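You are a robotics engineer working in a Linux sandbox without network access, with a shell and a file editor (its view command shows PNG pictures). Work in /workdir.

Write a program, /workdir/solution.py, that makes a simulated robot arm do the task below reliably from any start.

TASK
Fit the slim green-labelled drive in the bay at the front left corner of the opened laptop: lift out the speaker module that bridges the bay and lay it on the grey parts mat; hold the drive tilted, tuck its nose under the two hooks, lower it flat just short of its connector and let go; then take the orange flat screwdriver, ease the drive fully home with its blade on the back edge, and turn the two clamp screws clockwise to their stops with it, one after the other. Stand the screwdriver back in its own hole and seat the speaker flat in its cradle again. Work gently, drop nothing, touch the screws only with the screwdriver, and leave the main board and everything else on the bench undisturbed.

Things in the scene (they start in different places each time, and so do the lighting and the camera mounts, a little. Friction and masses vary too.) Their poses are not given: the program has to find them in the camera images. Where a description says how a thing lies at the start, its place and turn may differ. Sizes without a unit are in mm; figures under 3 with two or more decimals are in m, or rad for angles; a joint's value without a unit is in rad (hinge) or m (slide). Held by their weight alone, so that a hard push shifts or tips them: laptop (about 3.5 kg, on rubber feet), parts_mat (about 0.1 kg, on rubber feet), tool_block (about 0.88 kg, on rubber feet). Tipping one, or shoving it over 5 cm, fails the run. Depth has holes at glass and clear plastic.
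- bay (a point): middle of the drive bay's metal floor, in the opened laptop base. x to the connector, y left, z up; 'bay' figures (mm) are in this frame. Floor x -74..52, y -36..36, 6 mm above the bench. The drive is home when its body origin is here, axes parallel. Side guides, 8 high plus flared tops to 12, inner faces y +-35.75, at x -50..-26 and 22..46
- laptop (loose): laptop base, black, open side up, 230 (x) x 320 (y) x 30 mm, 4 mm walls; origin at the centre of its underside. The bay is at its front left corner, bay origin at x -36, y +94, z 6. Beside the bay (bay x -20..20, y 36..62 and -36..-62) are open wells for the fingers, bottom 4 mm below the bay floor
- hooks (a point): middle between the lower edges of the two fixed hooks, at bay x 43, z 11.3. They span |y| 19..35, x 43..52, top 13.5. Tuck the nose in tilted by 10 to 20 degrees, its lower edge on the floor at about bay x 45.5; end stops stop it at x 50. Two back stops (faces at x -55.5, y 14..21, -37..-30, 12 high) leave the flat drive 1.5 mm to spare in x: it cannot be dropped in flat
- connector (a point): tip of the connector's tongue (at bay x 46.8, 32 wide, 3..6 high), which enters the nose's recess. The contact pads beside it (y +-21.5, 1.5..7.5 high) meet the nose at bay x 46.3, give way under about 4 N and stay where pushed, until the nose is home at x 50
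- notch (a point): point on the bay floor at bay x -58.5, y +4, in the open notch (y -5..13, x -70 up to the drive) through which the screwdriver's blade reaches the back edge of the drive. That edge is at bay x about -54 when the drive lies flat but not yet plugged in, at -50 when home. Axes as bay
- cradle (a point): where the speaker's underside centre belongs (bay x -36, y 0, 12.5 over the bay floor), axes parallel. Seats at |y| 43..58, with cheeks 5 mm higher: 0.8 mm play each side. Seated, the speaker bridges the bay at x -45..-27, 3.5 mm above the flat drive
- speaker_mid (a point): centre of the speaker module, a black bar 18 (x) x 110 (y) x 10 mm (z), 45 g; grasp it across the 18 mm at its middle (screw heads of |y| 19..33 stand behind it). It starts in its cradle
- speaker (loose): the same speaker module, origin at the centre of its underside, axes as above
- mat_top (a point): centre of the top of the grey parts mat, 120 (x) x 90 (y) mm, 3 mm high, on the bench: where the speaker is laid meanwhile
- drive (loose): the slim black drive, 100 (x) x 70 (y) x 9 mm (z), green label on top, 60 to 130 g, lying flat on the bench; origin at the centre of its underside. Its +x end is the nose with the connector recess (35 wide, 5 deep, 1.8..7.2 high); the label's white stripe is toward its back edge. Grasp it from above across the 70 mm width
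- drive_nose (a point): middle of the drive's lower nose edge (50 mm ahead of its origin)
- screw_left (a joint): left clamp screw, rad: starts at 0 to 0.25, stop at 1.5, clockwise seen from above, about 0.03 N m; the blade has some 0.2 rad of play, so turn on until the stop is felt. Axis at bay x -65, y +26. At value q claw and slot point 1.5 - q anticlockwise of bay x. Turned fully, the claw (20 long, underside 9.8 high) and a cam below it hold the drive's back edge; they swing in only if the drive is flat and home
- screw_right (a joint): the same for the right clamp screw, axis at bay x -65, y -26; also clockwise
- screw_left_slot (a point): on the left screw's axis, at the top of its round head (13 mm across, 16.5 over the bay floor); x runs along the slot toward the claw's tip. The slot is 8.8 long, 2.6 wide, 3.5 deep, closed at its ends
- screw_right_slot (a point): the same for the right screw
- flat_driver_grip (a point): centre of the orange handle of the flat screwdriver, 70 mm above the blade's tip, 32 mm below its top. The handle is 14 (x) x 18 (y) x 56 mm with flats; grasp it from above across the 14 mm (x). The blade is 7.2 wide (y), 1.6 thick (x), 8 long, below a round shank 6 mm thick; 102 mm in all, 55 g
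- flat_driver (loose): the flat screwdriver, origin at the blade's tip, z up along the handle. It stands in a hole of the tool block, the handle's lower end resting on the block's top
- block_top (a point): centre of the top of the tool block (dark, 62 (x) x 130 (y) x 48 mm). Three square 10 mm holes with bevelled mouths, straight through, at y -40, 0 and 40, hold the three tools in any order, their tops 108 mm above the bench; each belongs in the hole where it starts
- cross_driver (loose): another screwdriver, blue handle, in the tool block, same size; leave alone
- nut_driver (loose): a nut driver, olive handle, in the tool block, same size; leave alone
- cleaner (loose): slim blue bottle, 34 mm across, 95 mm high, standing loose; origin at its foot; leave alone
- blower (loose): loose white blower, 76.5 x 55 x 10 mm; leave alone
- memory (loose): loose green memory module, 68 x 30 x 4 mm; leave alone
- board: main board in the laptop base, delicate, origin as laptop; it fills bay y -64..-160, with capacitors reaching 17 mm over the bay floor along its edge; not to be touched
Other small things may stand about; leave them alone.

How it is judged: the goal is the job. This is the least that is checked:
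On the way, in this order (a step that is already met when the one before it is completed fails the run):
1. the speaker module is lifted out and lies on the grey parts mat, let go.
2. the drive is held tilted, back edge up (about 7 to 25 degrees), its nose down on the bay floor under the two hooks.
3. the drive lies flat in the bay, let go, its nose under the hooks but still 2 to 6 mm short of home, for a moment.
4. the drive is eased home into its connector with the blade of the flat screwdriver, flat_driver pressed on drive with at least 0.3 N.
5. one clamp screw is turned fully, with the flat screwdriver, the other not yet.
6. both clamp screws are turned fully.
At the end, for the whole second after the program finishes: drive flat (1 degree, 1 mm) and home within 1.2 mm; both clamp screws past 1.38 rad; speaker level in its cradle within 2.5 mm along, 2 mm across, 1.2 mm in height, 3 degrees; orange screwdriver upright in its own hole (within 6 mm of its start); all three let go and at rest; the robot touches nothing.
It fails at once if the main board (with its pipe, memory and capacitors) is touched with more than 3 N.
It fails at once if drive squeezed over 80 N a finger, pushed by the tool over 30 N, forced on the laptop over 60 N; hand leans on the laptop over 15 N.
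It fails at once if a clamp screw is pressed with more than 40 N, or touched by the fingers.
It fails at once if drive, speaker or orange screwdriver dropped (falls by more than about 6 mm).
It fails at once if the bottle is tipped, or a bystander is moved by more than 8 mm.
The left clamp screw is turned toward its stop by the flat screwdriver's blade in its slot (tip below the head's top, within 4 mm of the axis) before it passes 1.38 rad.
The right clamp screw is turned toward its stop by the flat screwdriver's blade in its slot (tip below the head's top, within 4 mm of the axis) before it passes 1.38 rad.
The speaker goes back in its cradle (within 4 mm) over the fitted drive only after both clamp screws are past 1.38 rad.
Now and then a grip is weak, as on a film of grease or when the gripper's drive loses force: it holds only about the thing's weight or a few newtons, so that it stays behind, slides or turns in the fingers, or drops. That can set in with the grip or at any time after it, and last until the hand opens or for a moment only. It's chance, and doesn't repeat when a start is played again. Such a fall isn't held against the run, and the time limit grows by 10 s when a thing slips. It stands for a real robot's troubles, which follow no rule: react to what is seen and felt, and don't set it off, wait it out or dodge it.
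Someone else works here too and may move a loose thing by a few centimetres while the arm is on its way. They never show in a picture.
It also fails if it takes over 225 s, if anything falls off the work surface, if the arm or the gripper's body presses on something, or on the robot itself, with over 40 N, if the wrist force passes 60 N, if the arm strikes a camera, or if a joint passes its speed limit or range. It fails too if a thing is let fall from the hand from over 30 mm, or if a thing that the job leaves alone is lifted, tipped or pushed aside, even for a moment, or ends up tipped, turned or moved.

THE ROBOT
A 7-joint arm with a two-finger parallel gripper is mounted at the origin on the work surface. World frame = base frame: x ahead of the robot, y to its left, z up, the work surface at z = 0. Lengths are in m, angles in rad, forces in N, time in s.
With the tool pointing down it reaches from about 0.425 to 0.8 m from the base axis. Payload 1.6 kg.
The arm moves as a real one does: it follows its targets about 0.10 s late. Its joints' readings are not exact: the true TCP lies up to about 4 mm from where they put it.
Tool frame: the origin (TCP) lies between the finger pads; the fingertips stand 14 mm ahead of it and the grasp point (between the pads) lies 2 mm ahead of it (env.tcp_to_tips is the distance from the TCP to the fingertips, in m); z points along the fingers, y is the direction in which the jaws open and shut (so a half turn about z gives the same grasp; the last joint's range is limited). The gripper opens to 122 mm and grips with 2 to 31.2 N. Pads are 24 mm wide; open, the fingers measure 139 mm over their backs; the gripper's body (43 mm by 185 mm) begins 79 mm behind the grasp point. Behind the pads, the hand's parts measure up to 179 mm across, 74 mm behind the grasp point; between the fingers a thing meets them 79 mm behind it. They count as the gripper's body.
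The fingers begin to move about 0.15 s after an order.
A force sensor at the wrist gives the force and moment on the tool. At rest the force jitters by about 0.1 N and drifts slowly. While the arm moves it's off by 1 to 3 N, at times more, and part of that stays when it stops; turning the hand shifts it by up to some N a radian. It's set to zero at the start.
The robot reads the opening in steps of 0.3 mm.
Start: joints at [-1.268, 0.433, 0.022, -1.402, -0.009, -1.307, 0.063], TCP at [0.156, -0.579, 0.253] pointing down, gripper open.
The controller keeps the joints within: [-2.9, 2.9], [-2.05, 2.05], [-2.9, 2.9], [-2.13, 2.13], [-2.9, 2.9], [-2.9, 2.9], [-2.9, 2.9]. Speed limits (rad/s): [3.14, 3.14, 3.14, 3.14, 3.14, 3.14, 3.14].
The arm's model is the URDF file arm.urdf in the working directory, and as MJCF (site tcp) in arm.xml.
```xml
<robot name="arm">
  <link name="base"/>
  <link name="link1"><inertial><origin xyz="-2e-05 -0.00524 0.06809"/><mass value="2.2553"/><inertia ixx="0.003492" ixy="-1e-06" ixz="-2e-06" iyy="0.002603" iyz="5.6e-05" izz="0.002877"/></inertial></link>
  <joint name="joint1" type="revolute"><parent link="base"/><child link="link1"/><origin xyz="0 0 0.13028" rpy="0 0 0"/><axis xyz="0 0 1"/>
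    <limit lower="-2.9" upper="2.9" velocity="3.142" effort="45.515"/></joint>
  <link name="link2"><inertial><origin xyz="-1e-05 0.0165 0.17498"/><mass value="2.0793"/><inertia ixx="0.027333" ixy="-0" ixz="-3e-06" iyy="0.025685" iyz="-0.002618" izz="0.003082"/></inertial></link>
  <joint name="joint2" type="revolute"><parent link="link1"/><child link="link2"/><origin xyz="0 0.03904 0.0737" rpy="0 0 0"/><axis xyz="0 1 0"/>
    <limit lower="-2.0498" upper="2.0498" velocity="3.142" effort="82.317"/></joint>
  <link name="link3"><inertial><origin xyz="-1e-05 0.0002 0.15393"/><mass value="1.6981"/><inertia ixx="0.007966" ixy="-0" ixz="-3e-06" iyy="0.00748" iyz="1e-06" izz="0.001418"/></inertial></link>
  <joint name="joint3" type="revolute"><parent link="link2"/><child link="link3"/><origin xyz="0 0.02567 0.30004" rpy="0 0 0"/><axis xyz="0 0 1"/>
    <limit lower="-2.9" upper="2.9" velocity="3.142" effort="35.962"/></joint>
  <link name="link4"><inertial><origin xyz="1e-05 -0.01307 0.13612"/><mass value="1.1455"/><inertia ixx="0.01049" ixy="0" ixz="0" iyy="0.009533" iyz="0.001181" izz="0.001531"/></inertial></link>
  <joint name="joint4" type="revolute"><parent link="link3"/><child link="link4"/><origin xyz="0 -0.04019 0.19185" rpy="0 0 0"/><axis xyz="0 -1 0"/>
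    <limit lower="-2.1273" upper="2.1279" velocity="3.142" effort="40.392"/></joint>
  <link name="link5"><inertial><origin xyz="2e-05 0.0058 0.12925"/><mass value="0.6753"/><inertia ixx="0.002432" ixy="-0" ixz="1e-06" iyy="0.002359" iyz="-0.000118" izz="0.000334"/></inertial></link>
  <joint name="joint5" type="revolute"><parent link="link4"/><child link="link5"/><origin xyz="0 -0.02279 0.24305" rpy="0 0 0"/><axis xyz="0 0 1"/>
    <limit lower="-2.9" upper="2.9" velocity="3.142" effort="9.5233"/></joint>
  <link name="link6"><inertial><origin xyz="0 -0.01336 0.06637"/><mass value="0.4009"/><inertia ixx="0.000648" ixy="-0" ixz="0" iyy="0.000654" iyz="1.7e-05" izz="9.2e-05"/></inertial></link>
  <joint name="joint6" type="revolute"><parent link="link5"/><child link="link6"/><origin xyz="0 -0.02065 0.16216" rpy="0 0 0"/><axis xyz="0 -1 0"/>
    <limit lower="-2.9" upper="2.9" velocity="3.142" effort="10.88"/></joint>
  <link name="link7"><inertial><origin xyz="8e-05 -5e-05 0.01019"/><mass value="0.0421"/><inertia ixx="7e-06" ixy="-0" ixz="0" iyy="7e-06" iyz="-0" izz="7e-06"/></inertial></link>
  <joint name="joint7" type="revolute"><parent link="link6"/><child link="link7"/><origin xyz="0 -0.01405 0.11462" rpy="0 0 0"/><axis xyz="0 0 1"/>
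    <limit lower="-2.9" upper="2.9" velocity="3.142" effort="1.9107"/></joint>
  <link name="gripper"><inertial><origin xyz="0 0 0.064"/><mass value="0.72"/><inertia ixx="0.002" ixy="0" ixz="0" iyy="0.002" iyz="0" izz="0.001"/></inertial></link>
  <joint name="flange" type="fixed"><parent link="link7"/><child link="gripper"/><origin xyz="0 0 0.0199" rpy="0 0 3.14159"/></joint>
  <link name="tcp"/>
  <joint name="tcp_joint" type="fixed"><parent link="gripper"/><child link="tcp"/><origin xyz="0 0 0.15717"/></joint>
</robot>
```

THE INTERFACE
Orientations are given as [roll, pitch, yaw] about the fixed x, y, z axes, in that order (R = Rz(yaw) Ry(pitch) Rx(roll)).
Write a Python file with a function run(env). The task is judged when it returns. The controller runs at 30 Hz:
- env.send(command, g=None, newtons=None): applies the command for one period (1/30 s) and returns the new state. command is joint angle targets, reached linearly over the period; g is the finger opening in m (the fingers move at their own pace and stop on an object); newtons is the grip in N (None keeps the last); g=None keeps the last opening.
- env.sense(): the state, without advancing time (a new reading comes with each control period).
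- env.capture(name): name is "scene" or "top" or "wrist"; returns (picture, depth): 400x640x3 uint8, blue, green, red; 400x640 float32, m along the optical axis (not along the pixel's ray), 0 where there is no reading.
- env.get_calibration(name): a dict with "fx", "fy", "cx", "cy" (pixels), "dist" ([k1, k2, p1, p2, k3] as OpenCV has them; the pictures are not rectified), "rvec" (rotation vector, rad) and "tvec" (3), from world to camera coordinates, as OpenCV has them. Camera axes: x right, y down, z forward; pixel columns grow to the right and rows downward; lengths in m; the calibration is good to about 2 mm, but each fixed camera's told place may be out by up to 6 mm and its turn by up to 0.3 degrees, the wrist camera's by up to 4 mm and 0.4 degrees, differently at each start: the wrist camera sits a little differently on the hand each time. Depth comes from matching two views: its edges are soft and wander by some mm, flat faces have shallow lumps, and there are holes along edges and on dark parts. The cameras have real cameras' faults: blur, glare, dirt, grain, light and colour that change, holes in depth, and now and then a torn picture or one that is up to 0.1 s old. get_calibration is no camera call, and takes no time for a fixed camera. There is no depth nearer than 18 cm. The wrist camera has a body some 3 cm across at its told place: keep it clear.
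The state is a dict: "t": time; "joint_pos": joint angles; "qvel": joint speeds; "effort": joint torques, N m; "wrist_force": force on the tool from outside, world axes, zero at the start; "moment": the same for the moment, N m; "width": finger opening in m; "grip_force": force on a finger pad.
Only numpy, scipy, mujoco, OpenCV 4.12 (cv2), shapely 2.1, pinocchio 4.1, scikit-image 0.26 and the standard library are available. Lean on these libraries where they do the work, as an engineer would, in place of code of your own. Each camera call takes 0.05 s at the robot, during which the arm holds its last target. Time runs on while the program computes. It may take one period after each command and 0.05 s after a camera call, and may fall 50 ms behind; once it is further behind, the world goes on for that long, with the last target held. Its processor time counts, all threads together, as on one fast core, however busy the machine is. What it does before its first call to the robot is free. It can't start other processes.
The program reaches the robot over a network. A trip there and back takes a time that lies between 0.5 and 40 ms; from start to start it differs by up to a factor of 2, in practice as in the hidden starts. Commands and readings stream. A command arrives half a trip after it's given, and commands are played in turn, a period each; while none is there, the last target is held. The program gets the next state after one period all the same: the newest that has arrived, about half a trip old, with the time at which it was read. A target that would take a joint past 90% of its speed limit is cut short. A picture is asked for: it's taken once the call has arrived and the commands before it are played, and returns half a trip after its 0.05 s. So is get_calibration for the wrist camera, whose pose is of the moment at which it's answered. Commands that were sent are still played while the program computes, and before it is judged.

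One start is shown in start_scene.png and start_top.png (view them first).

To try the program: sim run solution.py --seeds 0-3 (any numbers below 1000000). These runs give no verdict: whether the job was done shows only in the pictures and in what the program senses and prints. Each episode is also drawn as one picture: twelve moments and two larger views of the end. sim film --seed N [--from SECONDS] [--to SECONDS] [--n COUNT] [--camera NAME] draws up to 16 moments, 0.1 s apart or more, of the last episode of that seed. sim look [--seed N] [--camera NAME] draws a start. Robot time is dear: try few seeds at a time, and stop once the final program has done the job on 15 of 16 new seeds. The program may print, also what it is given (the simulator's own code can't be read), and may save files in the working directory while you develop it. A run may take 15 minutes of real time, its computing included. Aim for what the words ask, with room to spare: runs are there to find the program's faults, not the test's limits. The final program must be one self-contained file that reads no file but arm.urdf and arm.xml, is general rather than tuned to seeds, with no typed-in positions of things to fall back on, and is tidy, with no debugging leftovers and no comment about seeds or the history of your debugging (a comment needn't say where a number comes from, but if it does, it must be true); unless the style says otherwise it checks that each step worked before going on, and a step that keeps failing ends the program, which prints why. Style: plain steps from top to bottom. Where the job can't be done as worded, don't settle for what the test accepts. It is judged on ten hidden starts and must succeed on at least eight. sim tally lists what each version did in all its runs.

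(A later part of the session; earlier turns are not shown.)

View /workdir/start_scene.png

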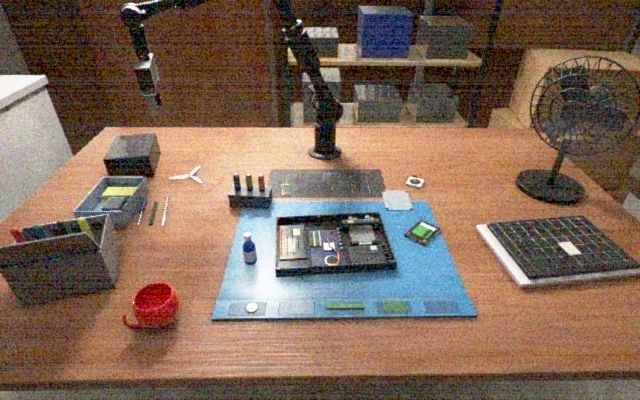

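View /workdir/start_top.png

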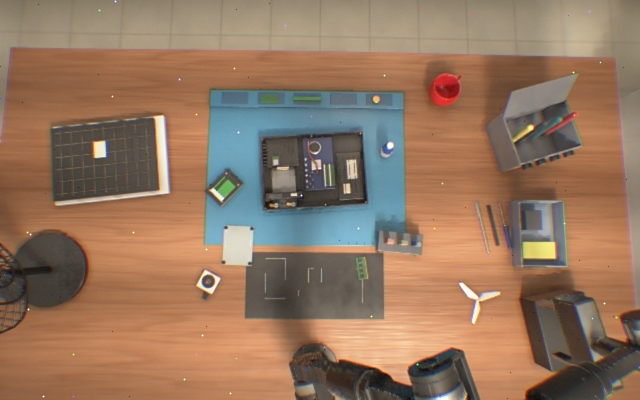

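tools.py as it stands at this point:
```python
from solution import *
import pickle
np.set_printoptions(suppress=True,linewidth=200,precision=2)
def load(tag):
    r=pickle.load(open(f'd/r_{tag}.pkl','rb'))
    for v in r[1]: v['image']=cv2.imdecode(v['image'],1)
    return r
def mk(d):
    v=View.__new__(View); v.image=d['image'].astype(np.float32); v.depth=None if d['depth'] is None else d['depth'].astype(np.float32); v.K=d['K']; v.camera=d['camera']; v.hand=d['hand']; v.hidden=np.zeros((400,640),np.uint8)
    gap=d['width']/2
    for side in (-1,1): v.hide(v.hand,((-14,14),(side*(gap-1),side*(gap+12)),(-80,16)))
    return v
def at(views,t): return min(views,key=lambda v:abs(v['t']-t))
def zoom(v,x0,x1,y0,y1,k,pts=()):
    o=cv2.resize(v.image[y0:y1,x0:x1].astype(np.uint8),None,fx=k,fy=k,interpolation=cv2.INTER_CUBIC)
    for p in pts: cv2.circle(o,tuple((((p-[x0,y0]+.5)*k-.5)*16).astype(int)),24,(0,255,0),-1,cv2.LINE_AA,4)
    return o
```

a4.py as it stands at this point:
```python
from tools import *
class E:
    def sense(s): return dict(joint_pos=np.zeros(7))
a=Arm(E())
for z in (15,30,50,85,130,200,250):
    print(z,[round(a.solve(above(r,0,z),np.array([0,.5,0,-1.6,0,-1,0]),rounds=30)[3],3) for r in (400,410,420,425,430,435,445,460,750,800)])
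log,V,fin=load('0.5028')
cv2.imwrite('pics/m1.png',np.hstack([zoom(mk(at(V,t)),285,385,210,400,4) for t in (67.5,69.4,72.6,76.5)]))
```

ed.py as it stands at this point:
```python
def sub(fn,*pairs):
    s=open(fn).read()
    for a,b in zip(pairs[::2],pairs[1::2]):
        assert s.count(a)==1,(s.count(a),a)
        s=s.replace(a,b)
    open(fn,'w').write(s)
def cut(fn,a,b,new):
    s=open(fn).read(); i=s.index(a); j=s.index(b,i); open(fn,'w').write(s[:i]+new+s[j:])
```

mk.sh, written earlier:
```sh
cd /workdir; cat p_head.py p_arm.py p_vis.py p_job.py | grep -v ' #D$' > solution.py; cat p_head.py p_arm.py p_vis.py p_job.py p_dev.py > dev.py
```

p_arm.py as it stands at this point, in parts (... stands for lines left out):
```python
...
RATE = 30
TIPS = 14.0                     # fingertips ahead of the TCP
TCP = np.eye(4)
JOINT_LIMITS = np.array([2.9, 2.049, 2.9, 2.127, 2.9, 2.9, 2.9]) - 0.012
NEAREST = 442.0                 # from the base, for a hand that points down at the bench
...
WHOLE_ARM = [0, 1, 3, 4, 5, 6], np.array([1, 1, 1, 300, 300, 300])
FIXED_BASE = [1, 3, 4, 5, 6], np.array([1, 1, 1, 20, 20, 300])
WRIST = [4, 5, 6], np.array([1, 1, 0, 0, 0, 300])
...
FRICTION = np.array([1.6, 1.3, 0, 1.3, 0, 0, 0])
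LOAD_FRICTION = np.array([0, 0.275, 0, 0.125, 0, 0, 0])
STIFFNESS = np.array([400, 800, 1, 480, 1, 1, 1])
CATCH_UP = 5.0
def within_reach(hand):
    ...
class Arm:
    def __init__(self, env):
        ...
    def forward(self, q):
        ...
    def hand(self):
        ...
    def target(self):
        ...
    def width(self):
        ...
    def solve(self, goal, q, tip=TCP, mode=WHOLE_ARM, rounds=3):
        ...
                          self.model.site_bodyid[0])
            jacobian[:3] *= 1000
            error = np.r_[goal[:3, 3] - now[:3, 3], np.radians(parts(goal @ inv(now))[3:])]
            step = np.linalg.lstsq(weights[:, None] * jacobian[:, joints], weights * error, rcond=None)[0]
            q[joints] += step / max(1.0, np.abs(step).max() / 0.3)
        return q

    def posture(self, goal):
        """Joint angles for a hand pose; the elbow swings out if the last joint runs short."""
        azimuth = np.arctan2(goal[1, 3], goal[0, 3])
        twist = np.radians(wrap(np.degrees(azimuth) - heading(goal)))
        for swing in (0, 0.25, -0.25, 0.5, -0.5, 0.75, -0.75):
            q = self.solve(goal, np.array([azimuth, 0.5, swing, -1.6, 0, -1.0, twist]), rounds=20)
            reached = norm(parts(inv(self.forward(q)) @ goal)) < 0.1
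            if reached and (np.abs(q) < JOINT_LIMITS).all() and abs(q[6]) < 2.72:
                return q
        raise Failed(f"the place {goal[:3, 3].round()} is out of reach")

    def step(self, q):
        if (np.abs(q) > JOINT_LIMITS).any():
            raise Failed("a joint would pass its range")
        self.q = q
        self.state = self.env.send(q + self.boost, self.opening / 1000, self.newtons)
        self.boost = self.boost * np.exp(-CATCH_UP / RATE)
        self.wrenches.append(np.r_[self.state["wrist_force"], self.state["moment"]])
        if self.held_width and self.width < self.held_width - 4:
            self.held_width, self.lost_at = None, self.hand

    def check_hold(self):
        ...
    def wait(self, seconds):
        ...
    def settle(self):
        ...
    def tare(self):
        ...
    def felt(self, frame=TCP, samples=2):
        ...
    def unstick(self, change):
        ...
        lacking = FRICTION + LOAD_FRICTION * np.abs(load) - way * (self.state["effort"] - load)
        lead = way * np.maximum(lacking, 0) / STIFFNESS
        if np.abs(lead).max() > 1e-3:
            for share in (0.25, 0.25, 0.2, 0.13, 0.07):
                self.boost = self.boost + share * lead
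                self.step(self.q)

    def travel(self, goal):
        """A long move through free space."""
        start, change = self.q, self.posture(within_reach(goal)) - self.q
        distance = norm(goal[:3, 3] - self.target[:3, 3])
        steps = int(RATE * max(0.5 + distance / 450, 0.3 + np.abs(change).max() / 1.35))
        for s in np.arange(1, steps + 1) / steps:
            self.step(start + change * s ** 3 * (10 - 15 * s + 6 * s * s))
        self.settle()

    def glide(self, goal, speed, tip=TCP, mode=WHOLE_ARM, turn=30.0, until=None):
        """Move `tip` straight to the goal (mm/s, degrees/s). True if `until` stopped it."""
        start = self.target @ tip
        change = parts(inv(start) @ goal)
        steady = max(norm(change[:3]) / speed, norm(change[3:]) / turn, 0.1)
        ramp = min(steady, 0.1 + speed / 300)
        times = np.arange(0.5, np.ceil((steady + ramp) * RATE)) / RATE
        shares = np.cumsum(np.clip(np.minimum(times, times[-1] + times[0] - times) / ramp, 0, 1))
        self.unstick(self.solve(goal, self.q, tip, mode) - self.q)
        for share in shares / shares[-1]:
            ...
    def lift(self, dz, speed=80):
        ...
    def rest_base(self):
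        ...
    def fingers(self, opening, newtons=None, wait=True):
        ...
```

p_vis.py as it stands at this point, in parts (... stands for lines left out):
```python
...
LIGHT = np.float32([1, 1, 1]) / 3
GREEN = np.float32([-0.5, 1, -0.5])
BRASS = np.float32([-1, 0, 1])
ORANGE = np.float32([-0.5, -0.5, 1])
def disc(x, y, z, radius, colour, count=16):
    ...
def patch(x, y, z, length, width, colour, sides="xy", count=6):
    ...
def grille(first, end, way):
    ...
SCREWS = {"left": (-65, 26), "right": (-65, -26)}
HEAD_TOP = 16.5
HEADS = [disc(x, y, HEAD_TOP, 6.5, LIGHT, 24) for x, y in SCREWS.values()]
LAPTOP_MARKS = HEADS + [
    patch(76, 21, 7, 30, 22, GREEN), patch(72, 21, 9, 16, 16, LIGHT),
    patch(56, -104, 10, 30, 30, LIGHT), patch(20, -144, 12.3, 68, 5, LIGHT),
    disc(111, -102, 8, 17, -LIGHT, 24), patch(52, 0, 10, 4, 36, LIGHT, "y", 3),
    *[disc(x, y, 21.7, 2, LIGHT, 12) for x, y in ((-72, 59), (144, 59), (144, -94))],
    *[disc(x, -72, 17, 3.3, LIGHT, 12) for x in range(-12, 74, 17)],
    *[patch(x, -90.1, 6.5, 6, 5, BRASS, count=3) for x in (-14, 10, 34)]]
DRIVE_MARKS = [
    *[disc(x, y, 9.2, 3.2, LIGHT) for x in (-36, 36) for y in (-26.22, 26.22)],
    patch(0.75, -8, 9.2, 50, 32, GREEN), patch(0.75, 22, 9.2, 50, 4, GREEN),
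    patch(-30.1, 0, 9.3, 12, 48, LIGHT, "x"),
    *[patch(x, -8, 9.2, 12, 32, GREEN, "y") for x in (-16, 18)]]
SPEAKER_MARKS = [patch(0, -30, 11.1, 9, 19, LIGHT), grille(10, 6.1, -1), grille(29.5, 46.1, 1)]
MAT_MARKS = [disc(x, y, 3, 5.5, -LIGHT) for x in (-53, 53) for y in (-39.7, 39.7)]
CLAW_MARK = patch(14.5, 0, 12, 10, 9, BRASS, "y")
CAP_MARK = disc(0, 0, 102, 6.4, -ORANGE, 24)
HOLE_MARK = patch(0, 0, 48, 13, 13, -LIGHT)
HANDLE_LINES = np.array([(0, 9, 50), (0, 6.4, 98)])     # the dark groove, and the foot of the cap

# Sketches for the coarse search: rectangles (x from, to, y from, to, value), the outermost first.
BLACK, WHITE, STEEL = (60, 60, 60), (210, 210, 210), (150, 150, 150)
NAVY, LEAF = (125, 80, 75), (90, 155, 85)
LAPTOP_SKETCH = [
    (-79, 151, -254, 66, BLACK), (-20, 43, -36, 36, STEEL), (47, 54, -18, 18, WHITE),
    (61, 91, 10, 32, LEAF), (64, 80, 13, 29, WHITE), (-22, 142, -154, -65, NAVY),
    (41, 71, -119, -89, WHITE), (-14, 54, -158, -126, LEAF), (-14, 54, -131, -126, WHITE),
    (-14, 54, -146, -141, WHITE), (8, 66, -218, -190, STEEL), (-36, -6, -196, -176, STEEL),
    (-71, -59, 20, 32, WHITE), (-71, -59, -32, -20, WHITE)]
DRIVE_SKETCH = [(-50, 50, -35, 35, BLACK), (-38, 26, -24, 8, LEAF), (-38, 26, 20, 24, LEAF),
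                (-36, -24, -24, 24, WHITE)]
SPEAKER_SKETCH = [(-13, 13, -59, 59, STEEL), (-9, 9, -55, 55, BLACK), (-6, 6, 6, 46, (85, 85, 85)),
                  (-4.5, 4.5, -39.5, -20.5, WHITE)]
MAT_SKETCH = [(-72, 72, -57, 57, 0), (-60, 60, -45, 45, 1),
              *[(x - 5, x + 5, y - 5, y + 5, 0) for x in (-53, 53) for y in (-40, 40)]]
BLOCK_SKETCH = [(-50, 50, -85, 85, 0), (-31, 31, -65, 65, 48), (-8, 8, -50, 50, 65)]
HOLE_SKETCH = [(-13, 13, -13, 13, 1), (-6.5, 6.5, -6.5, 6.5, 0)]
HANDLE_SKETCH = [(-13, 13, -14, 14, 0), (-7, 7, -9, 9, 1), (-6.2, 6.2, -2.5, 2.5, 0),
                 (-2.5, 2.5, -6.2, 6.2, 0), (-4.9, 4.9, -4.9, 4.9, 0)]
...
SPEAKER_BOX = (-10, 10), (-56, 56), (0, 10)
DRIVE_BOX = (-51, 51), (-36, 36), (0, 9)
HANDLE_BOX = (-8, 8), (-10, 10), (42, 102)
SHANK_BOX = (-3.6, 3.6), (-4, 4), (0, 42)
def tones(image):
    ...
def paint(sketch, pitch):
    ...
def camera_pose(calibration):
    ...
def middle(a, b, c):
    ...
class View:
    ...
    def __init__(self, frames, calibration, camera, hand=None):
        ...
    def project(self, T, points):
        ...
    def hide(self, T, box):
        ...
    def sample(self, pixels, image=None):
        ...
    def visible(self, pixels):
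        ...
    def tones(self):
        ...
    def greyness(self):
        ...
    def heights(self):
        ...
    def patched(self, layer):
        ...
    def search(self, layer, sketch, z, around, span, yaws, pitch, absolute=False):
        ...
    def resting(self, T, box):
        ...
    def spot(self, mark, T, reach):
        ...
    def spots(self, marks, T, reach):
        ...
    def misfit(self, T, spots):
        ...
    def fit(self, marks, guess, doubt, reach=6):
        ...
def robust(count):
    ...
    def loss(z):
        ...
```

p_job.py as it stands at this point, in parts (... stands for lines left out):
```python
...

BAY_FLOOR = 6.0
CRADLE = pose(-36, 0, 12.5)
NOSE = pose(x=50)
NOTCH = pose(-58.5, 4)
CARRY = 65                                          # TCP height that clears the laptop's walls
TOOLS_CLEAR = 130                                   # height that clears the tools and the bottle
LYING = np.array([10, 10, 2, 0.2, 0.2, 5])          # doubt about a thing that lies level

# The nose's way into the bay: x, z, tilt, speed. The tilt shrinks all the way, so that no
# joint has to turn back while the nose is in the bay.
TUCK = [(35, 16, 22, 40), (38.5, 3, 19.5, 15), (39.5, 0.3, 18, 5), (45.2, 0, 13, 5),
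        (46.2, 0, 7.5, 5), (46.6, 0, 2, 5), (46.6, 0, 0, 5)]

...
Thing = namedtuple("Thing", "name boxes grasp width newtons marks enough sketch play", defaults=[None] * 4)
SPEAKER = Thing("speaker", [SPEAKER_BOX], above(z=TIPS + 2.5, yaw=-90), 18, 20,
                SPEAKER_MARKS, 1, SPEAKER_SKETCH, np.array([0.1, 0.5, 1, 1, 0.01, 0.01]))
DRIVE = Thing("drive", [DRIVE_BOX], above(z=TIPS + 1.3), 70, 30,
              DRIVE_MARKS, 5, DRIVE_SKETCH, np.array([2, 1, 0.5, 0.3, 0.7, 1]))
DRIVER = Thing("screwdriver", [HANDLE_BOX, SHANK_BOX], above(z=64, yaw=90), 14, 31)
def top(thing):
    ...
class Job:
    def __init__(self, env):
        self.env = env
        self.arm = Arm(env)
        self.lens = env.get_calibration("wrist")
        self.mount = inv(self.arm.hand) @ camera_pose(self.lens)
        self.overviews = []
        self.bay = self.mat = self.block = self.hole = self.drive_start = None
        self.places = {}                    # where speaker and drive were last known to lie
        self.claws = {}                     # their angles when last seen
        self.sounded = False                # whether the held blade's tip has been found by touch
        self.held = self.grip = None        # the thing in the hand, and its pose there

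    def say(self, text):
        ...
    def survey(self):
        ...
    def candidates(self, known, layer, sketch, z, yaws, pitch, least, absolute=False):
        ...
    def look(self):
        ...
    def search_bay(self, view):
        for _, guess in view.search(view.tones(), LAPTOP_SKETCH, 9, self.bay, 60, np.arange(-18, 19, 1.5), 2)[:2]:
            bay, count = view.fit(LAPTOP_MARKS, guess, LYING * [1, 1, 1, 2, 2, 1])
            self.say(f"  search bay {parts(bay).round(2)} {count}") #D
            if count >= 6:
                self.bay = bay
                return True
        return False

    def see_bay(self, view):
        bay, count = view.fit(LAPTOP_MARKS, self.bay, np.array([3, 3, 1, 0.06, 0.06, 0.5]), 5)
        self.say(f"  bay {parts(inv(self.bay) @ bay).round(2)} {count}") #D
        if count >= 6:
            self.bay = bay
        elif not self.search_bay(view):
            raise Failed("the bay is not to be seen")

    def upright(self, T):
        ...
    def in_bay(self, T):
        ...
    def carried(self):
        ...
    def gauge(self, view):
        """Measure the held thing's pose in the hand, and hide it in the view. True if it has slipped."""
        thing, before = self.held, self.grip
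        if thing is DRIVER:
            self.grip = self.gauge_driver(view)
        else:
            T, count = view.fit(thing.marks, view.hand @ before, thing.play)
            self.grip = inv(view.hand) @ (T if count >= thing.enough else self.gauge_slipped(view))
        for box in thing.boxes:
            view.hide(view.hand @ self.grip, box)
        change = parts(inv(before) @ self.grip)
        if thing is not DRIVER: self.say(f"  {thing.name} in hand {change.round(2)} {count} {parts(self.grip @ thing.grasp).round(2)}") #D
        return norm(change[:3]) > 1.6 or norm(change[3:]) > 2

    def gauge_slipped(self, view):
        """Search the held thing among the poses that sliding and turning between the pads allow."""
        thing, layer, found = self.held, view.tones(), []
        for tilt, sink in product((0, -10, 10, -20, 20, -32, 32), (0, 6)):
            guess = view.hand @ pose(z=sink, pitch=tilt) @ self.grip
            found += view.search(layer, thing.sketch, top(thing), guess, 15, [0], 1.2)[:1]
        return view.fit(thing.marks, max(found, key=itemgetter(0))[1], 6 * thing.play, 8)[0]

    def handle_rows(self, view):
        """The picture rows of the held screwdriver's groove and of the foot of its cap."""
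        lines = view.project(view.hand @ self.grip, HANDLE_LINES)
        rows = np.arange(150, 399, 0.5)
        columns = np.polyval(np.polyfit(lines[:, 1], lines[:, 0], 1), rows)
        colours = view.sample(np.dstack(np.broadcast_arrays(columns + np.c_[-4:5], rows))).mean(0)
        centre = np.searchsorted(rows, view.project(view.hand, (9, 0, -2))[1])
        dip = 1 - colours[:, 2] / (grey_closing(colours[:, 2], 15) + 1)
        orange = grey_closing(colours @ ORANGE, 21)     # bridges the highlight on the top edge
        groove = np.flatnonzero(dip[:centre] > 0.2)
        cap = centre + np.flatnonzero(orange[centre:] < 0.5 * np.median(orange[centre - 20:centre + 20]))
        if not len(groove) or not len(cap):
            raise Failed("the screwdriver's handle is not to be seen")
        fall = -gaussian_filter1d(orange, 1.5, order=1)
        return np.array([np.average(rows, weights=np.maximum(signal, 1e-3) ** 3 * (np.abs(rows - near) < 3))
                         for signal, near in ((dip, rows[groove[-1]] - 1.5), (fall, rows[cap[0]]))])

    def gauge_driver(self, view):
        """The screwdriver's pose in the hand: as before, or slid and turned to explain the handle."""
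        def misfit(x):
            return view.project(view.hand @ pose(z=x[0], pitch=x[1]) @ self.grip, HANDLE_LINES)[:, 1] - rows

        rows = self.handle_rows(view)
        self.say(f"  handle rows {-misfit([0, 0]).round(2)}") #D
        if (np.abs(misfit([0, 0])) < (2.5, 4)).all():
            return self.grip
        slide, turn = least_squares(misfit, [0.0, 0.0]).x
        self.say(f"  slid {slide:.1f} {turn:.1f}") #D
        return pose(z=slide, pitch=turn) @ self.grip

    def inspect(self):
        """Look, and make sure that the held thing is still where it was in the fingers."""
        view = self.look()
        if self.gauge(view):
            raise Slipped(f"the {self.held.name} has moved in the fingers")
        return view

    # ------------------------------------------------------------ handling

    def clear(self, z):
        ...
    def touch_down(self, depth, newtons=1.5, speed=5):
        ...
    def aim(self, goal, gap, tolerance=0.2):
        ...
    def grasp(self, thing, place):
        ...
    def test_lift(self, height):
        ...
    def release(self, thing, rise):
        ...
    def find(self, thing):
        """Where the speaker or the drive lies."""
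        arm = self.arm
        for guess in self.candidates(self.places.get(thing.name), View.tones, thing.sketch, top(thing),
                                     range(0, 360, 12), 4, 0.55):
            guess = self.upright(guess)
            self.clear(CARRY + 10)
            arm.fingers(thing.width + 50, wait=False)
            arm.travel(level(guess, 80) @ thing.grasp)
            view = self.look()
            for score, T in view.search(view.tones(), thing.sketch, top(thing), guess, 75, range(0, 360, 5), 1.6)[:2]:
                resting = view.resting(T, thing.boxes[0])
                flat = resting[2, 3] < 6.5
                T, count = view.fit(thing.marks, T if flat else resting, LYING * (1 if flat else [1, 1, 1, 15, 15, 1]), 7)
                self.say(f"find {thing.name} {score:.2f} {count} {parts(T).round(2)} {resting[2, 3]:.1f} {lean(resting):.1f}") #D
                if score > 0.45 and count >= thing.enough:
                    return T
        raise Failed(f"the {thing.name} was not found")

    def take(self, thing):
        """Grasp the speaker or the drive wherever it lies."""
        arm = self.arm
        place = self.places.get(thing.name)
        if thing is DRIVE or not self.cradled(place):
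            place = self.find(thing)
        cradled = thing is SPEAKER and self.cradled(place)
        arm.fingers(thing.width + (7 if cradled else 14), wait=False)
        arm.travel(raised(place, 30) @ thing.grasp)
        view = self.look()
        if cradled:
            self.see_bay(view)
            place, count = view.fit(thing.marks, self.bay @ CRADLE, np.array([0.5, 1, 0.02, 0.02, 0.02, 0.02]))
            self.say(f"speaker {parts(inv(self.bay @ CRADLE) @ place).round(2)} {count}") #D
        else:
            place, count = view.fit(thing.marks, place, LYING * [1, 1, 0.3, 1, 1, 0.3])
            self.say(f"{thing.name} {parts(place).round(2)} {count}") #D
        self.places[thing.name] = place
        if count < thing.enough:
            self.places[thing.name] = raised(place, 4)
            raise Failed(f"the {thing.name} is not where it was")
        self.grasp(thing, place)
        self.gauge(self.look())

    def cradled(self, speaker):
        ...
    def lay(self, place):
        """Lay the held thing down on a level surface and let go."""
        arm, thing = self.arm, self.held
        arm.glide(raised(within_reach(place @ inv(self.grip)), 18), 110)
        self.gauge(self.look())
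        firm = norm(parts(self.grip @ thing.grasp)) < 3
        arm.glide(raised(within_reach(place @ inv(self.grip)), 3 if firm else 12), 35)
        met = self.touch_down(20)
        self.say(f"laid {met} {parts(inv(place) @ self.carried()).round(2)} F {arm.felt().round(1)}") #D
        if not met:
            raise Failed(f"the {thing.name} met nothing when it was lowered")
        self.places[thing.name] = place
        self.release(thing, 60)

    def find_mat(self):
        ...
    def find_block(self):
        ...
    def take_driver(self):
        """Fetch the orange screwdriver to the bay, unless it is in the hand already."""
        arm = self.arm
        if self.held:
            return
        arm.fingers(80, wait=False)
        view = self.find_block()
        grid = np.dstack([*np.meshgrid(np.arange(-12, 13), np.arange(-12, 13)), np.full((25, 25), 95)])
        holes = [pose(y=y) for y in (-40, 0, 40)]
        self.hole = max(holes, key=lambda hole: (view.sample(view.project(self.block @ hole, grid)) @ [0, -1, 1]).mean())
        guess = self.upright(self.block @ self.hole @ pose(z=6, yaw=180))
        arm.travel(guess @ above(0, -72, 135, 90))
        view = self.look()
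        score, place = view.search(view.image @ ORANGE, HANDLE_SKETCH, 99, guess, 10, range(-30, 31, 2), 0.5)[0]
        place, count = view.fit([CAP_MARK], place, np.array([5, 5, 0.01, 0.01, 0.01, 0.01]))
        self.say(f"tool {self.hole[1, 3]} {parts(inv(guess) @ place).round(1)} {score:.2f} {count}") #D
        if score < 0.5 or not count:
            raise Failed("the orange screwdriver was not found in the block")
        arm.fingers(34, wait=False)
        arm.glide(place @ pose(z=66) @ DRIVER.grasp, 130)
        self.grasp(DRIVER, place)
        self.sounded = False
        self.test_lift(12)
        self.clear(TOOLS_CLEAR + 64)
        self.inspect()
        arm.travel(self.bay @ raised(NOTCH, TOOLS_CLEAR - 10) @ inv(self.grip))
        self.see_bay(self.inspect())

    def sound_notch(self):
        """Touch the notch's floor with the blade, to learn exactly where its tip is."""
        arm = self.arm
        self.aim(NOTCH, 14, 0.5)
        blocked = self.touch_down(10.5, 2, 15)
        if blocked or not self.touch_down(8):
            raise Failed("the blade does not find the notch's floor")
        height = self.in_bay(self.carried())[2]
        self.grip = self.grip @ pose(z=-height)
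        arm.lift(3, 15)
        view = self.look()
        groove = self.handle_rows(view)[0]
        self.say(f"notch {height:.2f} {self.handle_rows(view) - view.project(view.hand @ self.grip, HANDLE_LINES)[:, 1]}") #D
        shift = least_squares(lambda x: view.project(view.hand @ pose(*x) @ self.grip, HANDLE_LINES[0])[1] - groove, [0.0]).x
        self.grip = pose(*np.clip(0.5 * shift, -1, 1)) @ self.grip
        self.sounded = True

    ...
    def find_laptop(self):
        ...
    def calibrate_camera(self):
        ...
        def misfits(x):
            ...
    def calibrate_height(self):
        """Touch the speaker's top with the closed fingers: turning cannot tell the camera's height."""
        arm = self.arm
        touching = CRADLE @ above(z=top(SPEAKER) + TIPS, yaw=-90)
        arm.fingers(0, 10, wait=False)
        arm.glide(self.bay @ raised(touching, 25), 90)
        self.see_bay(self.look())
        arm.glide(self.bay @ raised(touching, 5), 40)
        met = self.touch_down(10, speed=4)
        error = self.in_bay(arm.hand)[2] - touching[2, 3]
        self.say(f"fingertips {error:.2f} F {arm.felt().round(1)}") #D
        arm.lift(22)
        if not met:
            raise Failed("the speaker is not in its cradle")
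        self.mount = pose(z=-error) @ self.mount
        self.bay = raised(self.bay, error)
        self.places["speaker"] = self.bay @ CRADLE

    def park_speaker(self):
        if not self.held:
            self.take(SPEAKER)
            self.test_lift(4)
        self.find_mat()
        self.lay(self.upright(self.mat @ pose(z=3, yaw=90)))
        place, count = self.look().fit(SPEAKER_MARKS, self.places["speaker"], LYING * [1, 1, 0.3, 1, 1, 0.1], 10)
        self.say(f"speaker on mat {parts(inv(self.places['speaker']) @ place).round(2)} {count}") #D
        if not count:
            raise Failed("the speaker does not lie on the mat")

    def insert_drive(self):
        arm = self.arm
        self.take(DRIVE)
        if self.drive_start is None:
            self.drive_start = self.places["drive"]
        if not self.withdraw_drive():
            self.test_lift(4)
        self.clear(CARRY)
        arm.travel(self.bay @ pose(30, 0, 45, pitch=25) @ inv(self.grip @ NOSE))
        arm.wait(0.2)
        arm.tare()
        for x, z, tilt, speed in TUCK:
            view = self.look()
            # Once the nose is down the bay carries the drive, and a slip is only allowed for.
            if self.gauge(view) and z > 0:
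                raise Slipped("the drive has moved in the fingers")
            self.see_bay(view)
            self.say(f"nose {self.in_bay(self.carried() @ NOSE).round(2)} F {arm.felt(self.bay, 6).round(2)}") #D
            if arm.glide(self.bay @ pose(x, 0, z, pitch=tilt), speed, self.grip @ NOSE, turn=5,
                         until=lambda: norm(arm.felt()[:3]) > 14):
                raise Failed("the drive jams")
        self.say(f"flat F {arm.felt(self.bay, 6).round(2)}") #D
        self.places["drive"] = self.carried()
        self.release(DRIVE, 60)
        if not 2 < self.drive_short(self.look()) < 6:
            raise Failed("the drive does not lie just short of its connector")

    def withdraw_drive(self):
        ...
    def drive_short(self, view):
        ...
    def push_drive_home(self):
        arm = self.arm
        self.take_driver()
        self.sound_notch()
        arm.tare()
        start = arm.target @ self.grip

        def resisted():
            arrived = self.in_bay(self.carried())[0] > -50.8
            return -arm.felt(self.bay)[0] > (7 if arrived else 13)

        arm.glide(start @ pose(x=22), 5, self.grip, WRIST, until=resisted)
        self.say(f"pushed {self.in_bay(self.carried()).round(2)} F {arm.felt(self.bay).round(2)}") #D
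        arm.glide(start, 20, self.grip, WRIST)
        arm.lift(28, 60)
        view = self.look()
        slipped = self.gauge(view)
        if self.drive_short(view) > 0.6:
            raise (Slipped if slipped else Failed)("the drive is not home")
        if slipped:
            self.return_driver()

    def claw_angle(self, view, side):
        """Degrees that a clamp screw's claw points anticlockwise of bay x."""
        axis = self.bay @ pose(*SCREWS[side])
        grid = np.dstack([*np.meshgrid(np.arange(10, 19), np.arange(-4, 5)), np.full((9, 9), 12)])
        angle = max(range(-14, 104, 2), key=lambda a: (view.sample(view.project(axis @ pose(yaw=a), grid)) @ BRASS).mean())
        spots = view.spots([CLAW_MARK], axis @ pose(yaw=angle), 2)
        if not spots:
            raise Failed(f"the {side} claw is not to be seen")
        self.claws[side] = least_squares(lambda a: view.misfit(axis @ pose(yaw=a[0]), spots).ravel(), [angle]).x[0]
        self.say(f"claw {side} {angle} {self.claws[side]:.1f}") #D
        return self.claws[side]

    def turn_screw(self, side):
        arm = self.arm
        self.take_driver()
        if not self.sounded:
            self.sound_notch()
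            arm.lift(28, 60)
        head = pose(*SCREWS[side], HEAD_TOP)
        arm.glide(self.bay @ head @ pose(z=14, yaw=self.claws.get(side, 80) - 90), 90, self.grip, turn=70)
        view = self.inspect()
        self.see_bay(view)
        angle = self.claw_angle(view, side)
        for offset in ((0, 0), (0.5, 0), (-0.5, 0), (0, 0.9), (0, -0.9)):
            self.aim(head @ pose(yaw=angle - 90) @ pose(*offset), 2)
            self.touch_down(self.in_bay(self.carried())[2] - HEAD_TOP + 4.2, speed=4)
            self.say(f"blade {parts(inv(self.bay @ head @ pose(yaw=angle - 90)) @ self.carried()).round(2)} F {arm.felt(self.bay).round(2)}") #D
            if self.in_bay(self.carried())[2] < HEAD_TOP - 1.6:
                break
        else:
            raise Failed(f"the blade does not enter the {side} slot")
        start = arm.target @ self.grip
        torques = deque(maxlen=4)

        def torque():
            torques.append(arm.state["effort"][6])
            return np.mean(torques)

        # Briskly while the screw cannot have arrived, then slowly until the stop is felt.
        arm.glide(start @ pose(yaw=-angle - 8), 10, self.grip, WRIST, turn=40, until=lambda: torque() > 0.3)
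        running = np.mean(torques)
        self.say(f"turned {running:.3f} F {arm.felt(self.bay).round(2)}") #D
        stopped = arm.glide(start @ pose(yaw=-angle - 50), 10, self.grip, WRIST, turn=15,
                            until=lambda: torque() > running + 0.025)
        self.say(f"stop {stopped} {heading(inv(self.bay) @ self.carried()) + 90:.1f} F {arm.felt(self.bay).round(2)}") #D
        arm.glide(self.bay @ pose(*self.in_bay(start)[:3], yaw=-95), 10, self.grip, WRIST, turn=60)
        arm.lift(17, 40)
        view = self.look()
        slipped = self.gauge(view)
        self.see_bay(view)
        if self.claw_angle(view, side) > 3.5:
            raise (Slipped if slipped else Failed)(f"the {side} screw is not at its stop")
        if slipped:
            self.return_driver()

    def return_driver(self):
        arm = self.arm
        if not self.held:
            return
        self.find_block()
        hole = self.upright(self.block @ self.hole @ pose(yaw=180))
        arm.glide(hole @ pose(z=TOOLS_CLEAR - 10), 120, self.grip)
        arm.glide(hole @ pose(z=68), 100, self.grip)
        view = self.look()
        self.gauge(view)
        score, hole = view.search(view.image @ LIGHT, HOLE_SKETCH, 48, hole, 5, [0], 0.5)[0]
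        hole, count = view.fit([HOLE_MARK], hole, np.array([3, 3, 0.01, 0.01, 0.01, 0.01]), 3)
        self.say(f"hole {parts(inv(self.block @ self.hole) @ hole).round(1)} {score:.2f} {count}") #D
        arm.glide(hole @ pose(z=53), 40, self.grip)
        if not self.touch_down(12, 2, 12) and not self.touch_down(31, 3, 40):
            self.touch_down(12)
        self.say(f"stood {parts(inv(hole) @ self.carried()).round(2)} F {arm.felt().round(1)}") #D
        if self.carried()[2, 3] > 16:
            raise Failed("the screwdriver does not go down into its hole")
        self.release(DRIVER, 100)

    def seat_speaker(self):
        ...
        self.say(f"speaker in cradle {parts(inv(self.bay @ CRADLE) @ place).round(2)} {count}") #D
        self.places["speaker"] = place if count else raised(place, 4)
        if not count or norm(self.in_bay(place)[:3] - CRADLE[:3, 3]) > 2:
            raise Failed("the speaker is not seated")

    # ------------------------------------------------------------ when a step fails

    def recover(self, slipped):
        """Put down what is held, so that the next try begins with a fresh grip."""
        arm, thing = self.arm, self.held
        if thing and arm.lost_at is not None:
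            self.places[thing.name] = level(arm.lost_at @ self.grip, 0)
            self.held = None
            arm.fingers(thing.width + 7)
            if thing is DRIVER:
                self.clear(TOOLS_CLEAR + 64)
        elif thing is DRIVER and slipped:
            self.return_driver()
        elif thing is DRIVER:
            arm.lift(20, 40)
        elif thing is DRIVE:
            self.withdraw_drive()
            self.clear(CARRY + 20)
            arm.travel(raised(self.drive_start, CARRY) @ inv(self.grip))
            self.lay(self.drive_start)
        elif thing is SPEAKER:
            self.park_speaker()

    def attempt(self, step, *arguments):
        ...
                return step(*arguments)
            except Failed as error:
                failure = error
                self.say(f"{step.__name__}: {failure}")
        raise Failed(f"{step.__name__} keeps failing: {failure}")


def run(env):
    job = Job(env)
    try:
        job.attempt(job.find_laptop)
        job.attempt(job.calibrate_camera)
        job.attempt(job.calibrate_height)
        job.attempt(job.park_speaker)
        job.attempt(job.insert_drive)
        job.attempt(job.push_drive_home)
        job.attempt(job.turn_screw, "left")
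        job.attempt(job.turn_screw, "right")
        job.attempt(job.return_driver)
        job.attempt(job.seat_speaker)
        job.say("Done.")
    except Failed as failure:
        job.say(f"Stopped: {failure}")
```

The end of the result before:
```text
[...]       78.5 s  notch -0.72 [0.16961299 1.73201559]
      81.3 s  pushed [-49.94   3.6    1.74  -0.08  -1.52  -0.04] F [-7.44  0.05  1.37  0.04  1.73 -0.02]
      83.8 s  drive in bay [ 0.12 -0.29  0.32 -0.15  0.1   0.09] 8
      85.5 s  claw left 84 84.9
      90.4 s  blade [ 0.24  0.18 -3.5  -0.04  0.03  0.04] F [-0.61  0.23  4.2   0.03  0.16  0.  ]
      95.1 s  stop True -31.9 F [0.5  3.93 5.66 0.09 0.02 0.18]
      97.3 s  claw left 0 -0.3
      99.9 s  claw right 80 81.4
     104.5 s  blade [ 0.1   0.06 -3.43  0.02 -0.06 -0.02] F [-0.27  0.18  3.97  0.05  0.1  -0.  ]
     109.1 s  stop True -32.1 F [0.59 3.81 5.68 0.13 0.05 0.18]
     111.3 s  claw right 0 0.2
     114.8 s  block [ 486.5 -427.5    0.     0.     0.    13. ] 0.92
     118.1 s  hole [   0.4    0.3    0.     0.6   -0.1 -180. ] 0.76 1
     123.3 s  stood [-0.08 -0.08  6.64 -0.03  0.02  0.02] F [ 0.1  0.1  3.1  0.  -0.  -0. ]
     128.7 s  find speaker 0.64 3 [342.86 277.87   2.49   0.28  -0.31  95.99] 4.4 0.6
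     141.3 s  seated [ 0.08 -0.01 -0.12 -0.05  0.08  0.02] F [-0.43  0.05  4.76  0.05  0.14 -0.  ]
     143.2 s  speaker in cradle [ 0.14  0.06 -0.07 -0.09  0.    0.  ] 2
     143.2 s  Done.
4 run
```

```bash
cd /workdir; cat > a4.py <<'E'
from tools import *
class E:
    def sense(s): return dict(joint_pos=np.zeros(7))
a=Arm(E())
for r in (440,550,640,740):
  for z in (15,95):
    print(r,z,[np.round(a.solve(above(r,0,z),np.array([0,.5,s,-1.6,0,-1,0]),rounds=30)[[0,4,6]],2) for s in (.25,.5,.75,1,1.25)])
E
python3 a4.py
```

```text
440 15 [array([-0.13, -0.19,  0.26]), array([-0.33, -0.35,  0.43]), array([-0.52, -0.5 ,  0.59]), array([-0.71, -0.64,  0.76]), array([-0.87, -0.78,  0.92])]
440 95 [array([-0.13, -0.1 ,  0.18]), array([-0.34, -0.18,  0.27]), array([-0.54, -0.25,  0.36]), array([-0.74, -0.32,  0.47]), array([-0.92, -0.41,  0.59])]
550 15 [array([-0.12, -0.2 ,  0.24]), array([-0.31, -0.39,  0.41]), array([-0.49, -0.56,  0.57]), array([-0.66, -0.72,  0.73]), array([-0.8 , -0.88,  0.88])]
550 95 [array([-0.12, -0.14,  0.19]), array([-0.31, -0.27,  0.31]), array([-0.49, -0.39,  0.43]), array([-0.67, -0.51,  0.57]), array([-0.82, -0.65,  0.71])]
640 15 [array([-0.11, -0.21,  0.22]), array([-0.28, -0.41,  0.38]), array([-0.44, -0.59,  0.53]), array([-0.59, -0.77,  0.68]), array([-0.72, -0.95,  0.81])]
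640 95 [array([-0.11, -0.17,  0.18]), array([-0.28, -0.32,  0.31]), array([-0.44, -0.47,  0.44]), array([-0.59, -0.62,  0.57]), array([-0.72, -0.78,  0.7 ])]
740 15 [array([-0.09, -0.22,  0.18]), array([-0.23, -0.43,  0.32]), array([-0.36, -0.63,  0.45]), array([-0.49, -0.82,  0.57]), array([-0.59, -1.02,  0.67])]
740 95 [array([-0.08, -0.19,  0.16]), array([-0.22, -0.37,  0.28]), array([-0.35, -0.55,  0.4 ]), array([-0.48, -0.72,  0.51]), array([-0.58, -0.9 ,  0.61])]
```

```bash
cd /workdir; python3 - <<'E'
from ed import *
cut('p_arm.py',"    def posture","    def step",'''    def posture(self, goal):
        """Joint angles for a hand pose; the elbow swings out if the last joint runs short."""
        azimuth = np.arctan2(goal[1, 3], goal[0, 3])
        twist = np.radians(wrap(np.degrees(azimuth) - heading(goal)))
        starts = [np.array([azimuth, 0.5, -np.sign(twist) * swing, -1.6, 0, -1.0, twist])
                  for swing in (0, 0.3, 0.6, 0.9, 1.2)]
        if norm(parts(inv(self.target) @ goal)[3:]) < 20 and abs(self.q[6]) > 2:
            starts.insert(0, self.q)
        for start in starts:
            q = self.solve(goal, start, rounds=20)
            reached = norm(parts(inv(self.forward(q)) @ goal)) < 0.1
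            if reached and (np.abs(q) < JOINT_LIMITS).all() and abs(q[6]) < 2.78:
                return q
        raise Failed(f"the place {goal[:3, 3].round()} is out of reach")

''')
cut('p_arm.py',"    def travel","    def glide",'''    def travel(self, goal):
        """A long move through free space, even in the joints but never sagging."""
        start, change = self.q, self.posture(within_reach(goal)) - self.q
        origin, end = self.target[:3, 3], self.forward(start + change)[:3, 3]
        steps = int(RATE * max(0.5 + norm(end - origin) / 450, 0.3 + np.abs(change).max() / 1.35))
        for s in np.arange(1, steps + 1) / steps:
            share = s ** 3 * (10 - 15 * s + 6 * s * s)
            q = start + share * change
            hand = self.forward(q)
            sag = origin[2] + share * (end[2] - origin[2]) - hand[2, 3]
            self.step(self.solve(raised(hand, sag), q) if sag > 0 else q)
        self.settle()

''')
sub('p_vis.py','CLAW_MARK = patch(14.5, 0, 12, 10, 9, BRASS, "y")','CLAW_MARKS = [patch(14.5, 0, 12, 10, 9, colour, "y") for colour in (BRASS, LIGHT)]')
sub('p_job.py',
"        if count >= 6:\n            self.bay = bay\n        elif","        if count >= 8:\n            self.bay = bay\n        elif",
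"        return norm(change[:3]) > 1.6 or norm(change[3:]) > 2","        weak = self.arm.state[\"grip_force\"] < thing.newtons / 2\n        return weak or norm(change[:3]) > 1.6 or norm(change[3:]) > 2",
"True if it has slipped.","True if the grip has given way.",
"        return view.fit(thing.marks, max(found, key=itemgetter(0))[1], 6 * thing.play, 8)[0]",
"        score, guess = max(found, key=itemgetter(0))\n        T, count = view.fit(thing.marks, guess, 6 * thing.play, 8)\n        return T if count >= thing.enough or score > 0.6 else view.hand @ self.grip",
"(9, 0, -2)","(9, 0, -4)",
"        rows = self.handle_rows(view)\n","        rows = self.handle_rows(view) - self.row_errors\n",
"< (2.5, 4)","< (1.5, 3)",
"        self.sounded = False                # whether","        self.row_errors = None              # handle rows seen less those expected, with a sound grip\n        self.sounded = False                # whether",
"        self.sounded = False\n        self.test_lift(12)","        self.sounded, self.row_errors = False, self.handle_errors(self.look())\n        self.test_lift(12)",
"    def gauge_driver(self, view):",'''    def handle_errors(self, view):
        return self.handle_rows(view) - view.project(view.hand @ self.grip, HANDLE_LINES)[:, 1]

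    def gauge_driver(self, view):''',
"- HEAD_TOP + 4.2, speed=4)","- HEAD_TOP + 3.0, speed=4)",
"raised(touching, 5), 40)\n        met = self.touch_down(10, speed=4)","raised(touching, 7), 40)\n        met = self.touch_down(14)",
'''                flat = resting[2, 3] < 6.5
                T, count = view.fit(thing.marks, T if flat else resting, LYING * (1 if flat else [1, 1, 1, 15, 15, 1]), 7)
''','''                doubt = LYING
                if resting[2, 3] > 6.5:         # it lies on something, perhaps aslant
                    T, doubt = resting, LYING * [1, 1, 2, 15, 15, 1]
                elif abs(resting[2, 3] - T[2, 3]) > 2:
                    T = self.upright(resting)
                T, count = view.fit(thing.marks, T, doubt, 7)
''',
"LYING = np.array([10, 10, 2, 0.2, 0.2, 5])  ","LYING = np.array([10, 10, 0.5, 0.2, 0.2, 5])",
"LYING * [1, 1, 1, 2, 2, 1])","LYING * [1, 1, 4, 2, 2, 1])",
"place, LYING * [1, 1, 0.3, 1, 1, 0.3])","place, LYING)",
"        self.places[thing.name] = place\n        self.release(thing, 60)","        self.places[thing.name] = level(place, self.carried()[2, 3])\n        self.release(thing, 60)",
"            view = self.look()\n            self.gauge(view)\n            score, mat","            view = self.look()\n            if self.held:\n                self.gauge(view)\n            score, mat",
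'''            arrived = self.in_bay(self.carried())[0] > -50.8
            return -arm.felt(self.bay)[0] > (7 if arrived else 13)''','''            x = self.in_bay(self.carried())[0]
            return -arm.felt(self.bay)[0] > (7 if x > -50.8 else 13) or x > -47''',
'''        if not self.touch_down(12, 2, 12) and not self.touch_down(31, 3, 40):
            self.touch_down(12)''','''        if not self.touch_down(12, 2, 12):
            self.touch_down(31, 3, 40)
            self.touch_down(9)''',
"> 3.5:","> 4.5:",
)
cut('p_job.py',"        view = self.look()\n        groove =","        self.sounded = True",'''        view = self.look()
        errors = self.handle_errors(view)
        self.say(f"notch {height:.2f} {errors.round(2)}") #D
        # What the groove is still out by is half put down to the handle sitting off centre (2 px/mm).
        self.grip = pose(x=np.clip(-errors[0] / 4, -1, 1)) @ self.grip
        self.row_errors = self.handle_errors(view)
''')
cut('p_job.py',"    def park_speaker","    def insert_drive",'''    def lay_speaker(self):
        self.find_mat()
        self.lay(self.upright(self.mat @ pose(z=3, yaw=90)))

    def park_speaker(self):
        self.take(SPEAKER)
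        self.test_lift(4)
        self.lay_speaker()
        view = self.look()
        speaker, count = view.fit(SPEAKER_MARKS, self.places["speaker"], LYING, 10)
        self.say(f"speaker on mat {parts(inv(self.places['speaker']) @ speaker).round(2)} {count}") #D
        if view.fit(MAT_MARKS, self.mat, LYING)[1] < 2:
            self.find_mat()
        if not count or (np.abs(parts(inv(self.mat) @ speaker)[:2]) > (15, 30)).any():
            raise Failed("the speaker does not lie on the mat")

''')
cut('p_job.py',"        angle = max(range(-14","        self.say(f\"claw",'''        angle = max(range(-10, 100, 2),
                    key=lambda a: (view.sample(view.project(axis @ pose(yaw=a), grid)) @ (BRASS + LIGHT / 4)).mean())
        spots = view.spots(CLAW_MARKS, axis @ pose(yaw=angle), 3)
        if not spots:
            raise Failed(f"the {side} claw is not to be seen")
        spots = [column[:1] for column in spots]    # by brightness only where glare has taken the colour
        self.claws[side] = least_squares(lambda a: view.misfit(axis @ pose(yaw=a[0]), spots).ravel(), [angle]).x[0]
''')
cut('p_job.py',"    def recover","def run(env)",'''    def renew_grip(self):
        """If the screwdriver has slid down onto its blade, let it stand there and grip it anew."""
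        arm = self.arm
        slid = parts(self.grip @ DRIVER.grasp)[2]
        if slid < 3 or self.in_bay(self.carried())[2] > HEAD_TOP + 3:
            return
        met = self.touch_down(slid, 3, 10)
        self.gauge(self.look())
        if met or parts(self.grip @ DRIVER.grasp)[2] < slid - 2:
            arm.fingers(DRIVER.width + 3, wait=False)
            arm.wait(0.2)
            arm.fingers(0)
            arm.held_width = DRIVER.width
            self.gauge(self.look())

    def recover(self, regrip):
        """Put down what is held, so that the next try begins with a fresh grip."""
        arm, thing = self.arm, self.held
        if thing and arm.lost_at is not None:
            self.places[thing.name] = level(arm.lost_at @ self.grip, 0)
            self.held = None
            arm.fingers(thing.width + 7)
        elif thing is DRIVER and regrip:
            self.renew_grip()
            self.return_driver()
        elif thing is DRIVER:
            self.clear(BAY_FLOOR + HEAD_TOP + 10 + self.grip[2, 3])
        elif thing is DRIVE:
            self.withdraw_drive()
            self.clear(CARRY + 20)
            arm.travel(raised(self.drive_start, CARRY) @ inv(self.grip))
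            self.lay(self.drive_start)
        elif thing is SPEAKER:
            self.lay_speaker()

    def attempt(self, step, *arguments):
        """Do a step; after a failure recover and try again, up to four times in all."""
        failure = None
        for tries in range(4):
            try:
                if failure:
                    self.recover(regrip=isinstance(failure, Slipped) or tries > 1)
                return step(*arguments)
            except Failed as error:
                failure = error
                self.say(f"{step.__name__}: {failure}")
        raise Failed(f"{step.__name__} keeps failing: {failure}")


''')
s=open('p_job.py').read().replace("        if slipped:\n            self.return_driver()","        if slipped:\n            self.recover(regrip=True)"); open('p_job.py','w').write(s)
sub('p_job.py',"        if not self.held:\n            return\n        self.find_block()","        if not self.held:\n            return\n        self.find_block()")
E
sh mk.sh; cat > a4.py <<'E'
from tools import *
class E:
    def __init__(s): s.q=np.array([0,.5,0,-1.6,0,-1,0.]); s.log=[]
    def sense(s): return dict(joint_pos=s.q,wrist_force=np.zeros(3),moment=np.zeros(3),width=.1,effort=np.zeros(7))
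    def send(s,q,g,n): s.q=q; s.log.append(q); return s.sense()
worst=[0,0,0,0]
for x,y in ((373,223),(340,395),(530,360),(685,229),(620,380)):
  for yaw in range(-180,180,9):
    e=E(); a=Arm(e)
    try:
        a.travel(above(500,350,80,0)); a.travel(above(x,y,95,yaw)); n=len(e.log); a.travel(above(x+5,y,45,yaw+(7 if yaw%2 else -7))); 
        worst[3]=max(worst[3],np.abs(e.q-e.log[n]).max()); a.glide(within_reach(above(x+5,y,15,heading(a.target))),70); a.lift(50); n=len(e.log)
        a.travel(pose(550,100,6)@pose(30,0,45,pitch=25)@inv(inv(DRIVE.grasp)@NOSE))
        H=[a.forward(q) for q in e.log[n:]]; low=min(apply(h@inv(DRIVE.grasp),[(sx,sy,0) for sx in (-50,50) for sy in (-35,35)])[:,2].min() for h in H)
        worst[0]=max(worst[0],50-low); worst[1]=max(worst[1],np.abs(np.diff(e.log,axis=0)).max()*30)
    except Failed as f: print(x,y,yaw,f)
print(worst)
E
python3 a4.py; python3 - <<'E'
import sys; sys.path.insert(0,'/workdir')
import os; os.chdir('/workdir')
from tools import *
import glob
for f in sorted(glob.glob('d/r_*')):
    log,V,fin=load(f[4:-4]); j=Job.__new__(Job); j.claws={}; o=[]
    for d in V:
        if d['held']=='screwdriver' and d['hand'][2,3]<105 and d['hand'][1,3]>-100:
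            v=mk(d); j.bay=d['bay']; j.see_bay(v); p=j.in_bay(v.hand)
            if p[2]>92 and abs(abs(p[1])-26)<3:
                for b in DRIVER.boxes: v.hide(v.hand@d['grip'],b)
                o.append(round(j.claw_angle(v,'left' if p[1]>0 else 'right'),1))
    print(f,o)
E
```

```text
373 223 -171 the place [378. 223.  45.] is out of reach
373 223 -153 the place [373. 223.  95.] is out of reach
[np.float64(7.018308162326228), np.float64(2.4019526110184946), 0, np.float64(5.44851619345555)]
d/r_0.4824.pkl [np.float64(73.7), np.float64(-0.6), np.float64(84.6), np.float64(-0.6)]
d/r_0.4916.pkl []
d/r_0.4974.pkl [np.float64(80.8), np.float64(0.3), np.float64(85.7), np.float64(0.2)]
d/r_0.5028.pkl [np.float64(82.8), np.float64(-0.0), np.float64(76.9), np.float64(0.1)]
d/r_0.5033.pkl [np.float64(78.6), np.float64(-0.4), np.float64(83.0), np.float64(-0.3)]
Traceback (most recent call last):
  File "<stdin>", line 9, in <module>
  File "/workdir/solution.py", line 643, in see_bay
    raise Failed("the bay is not to be seen")
solution.Failed: the bay is not to be seen
```

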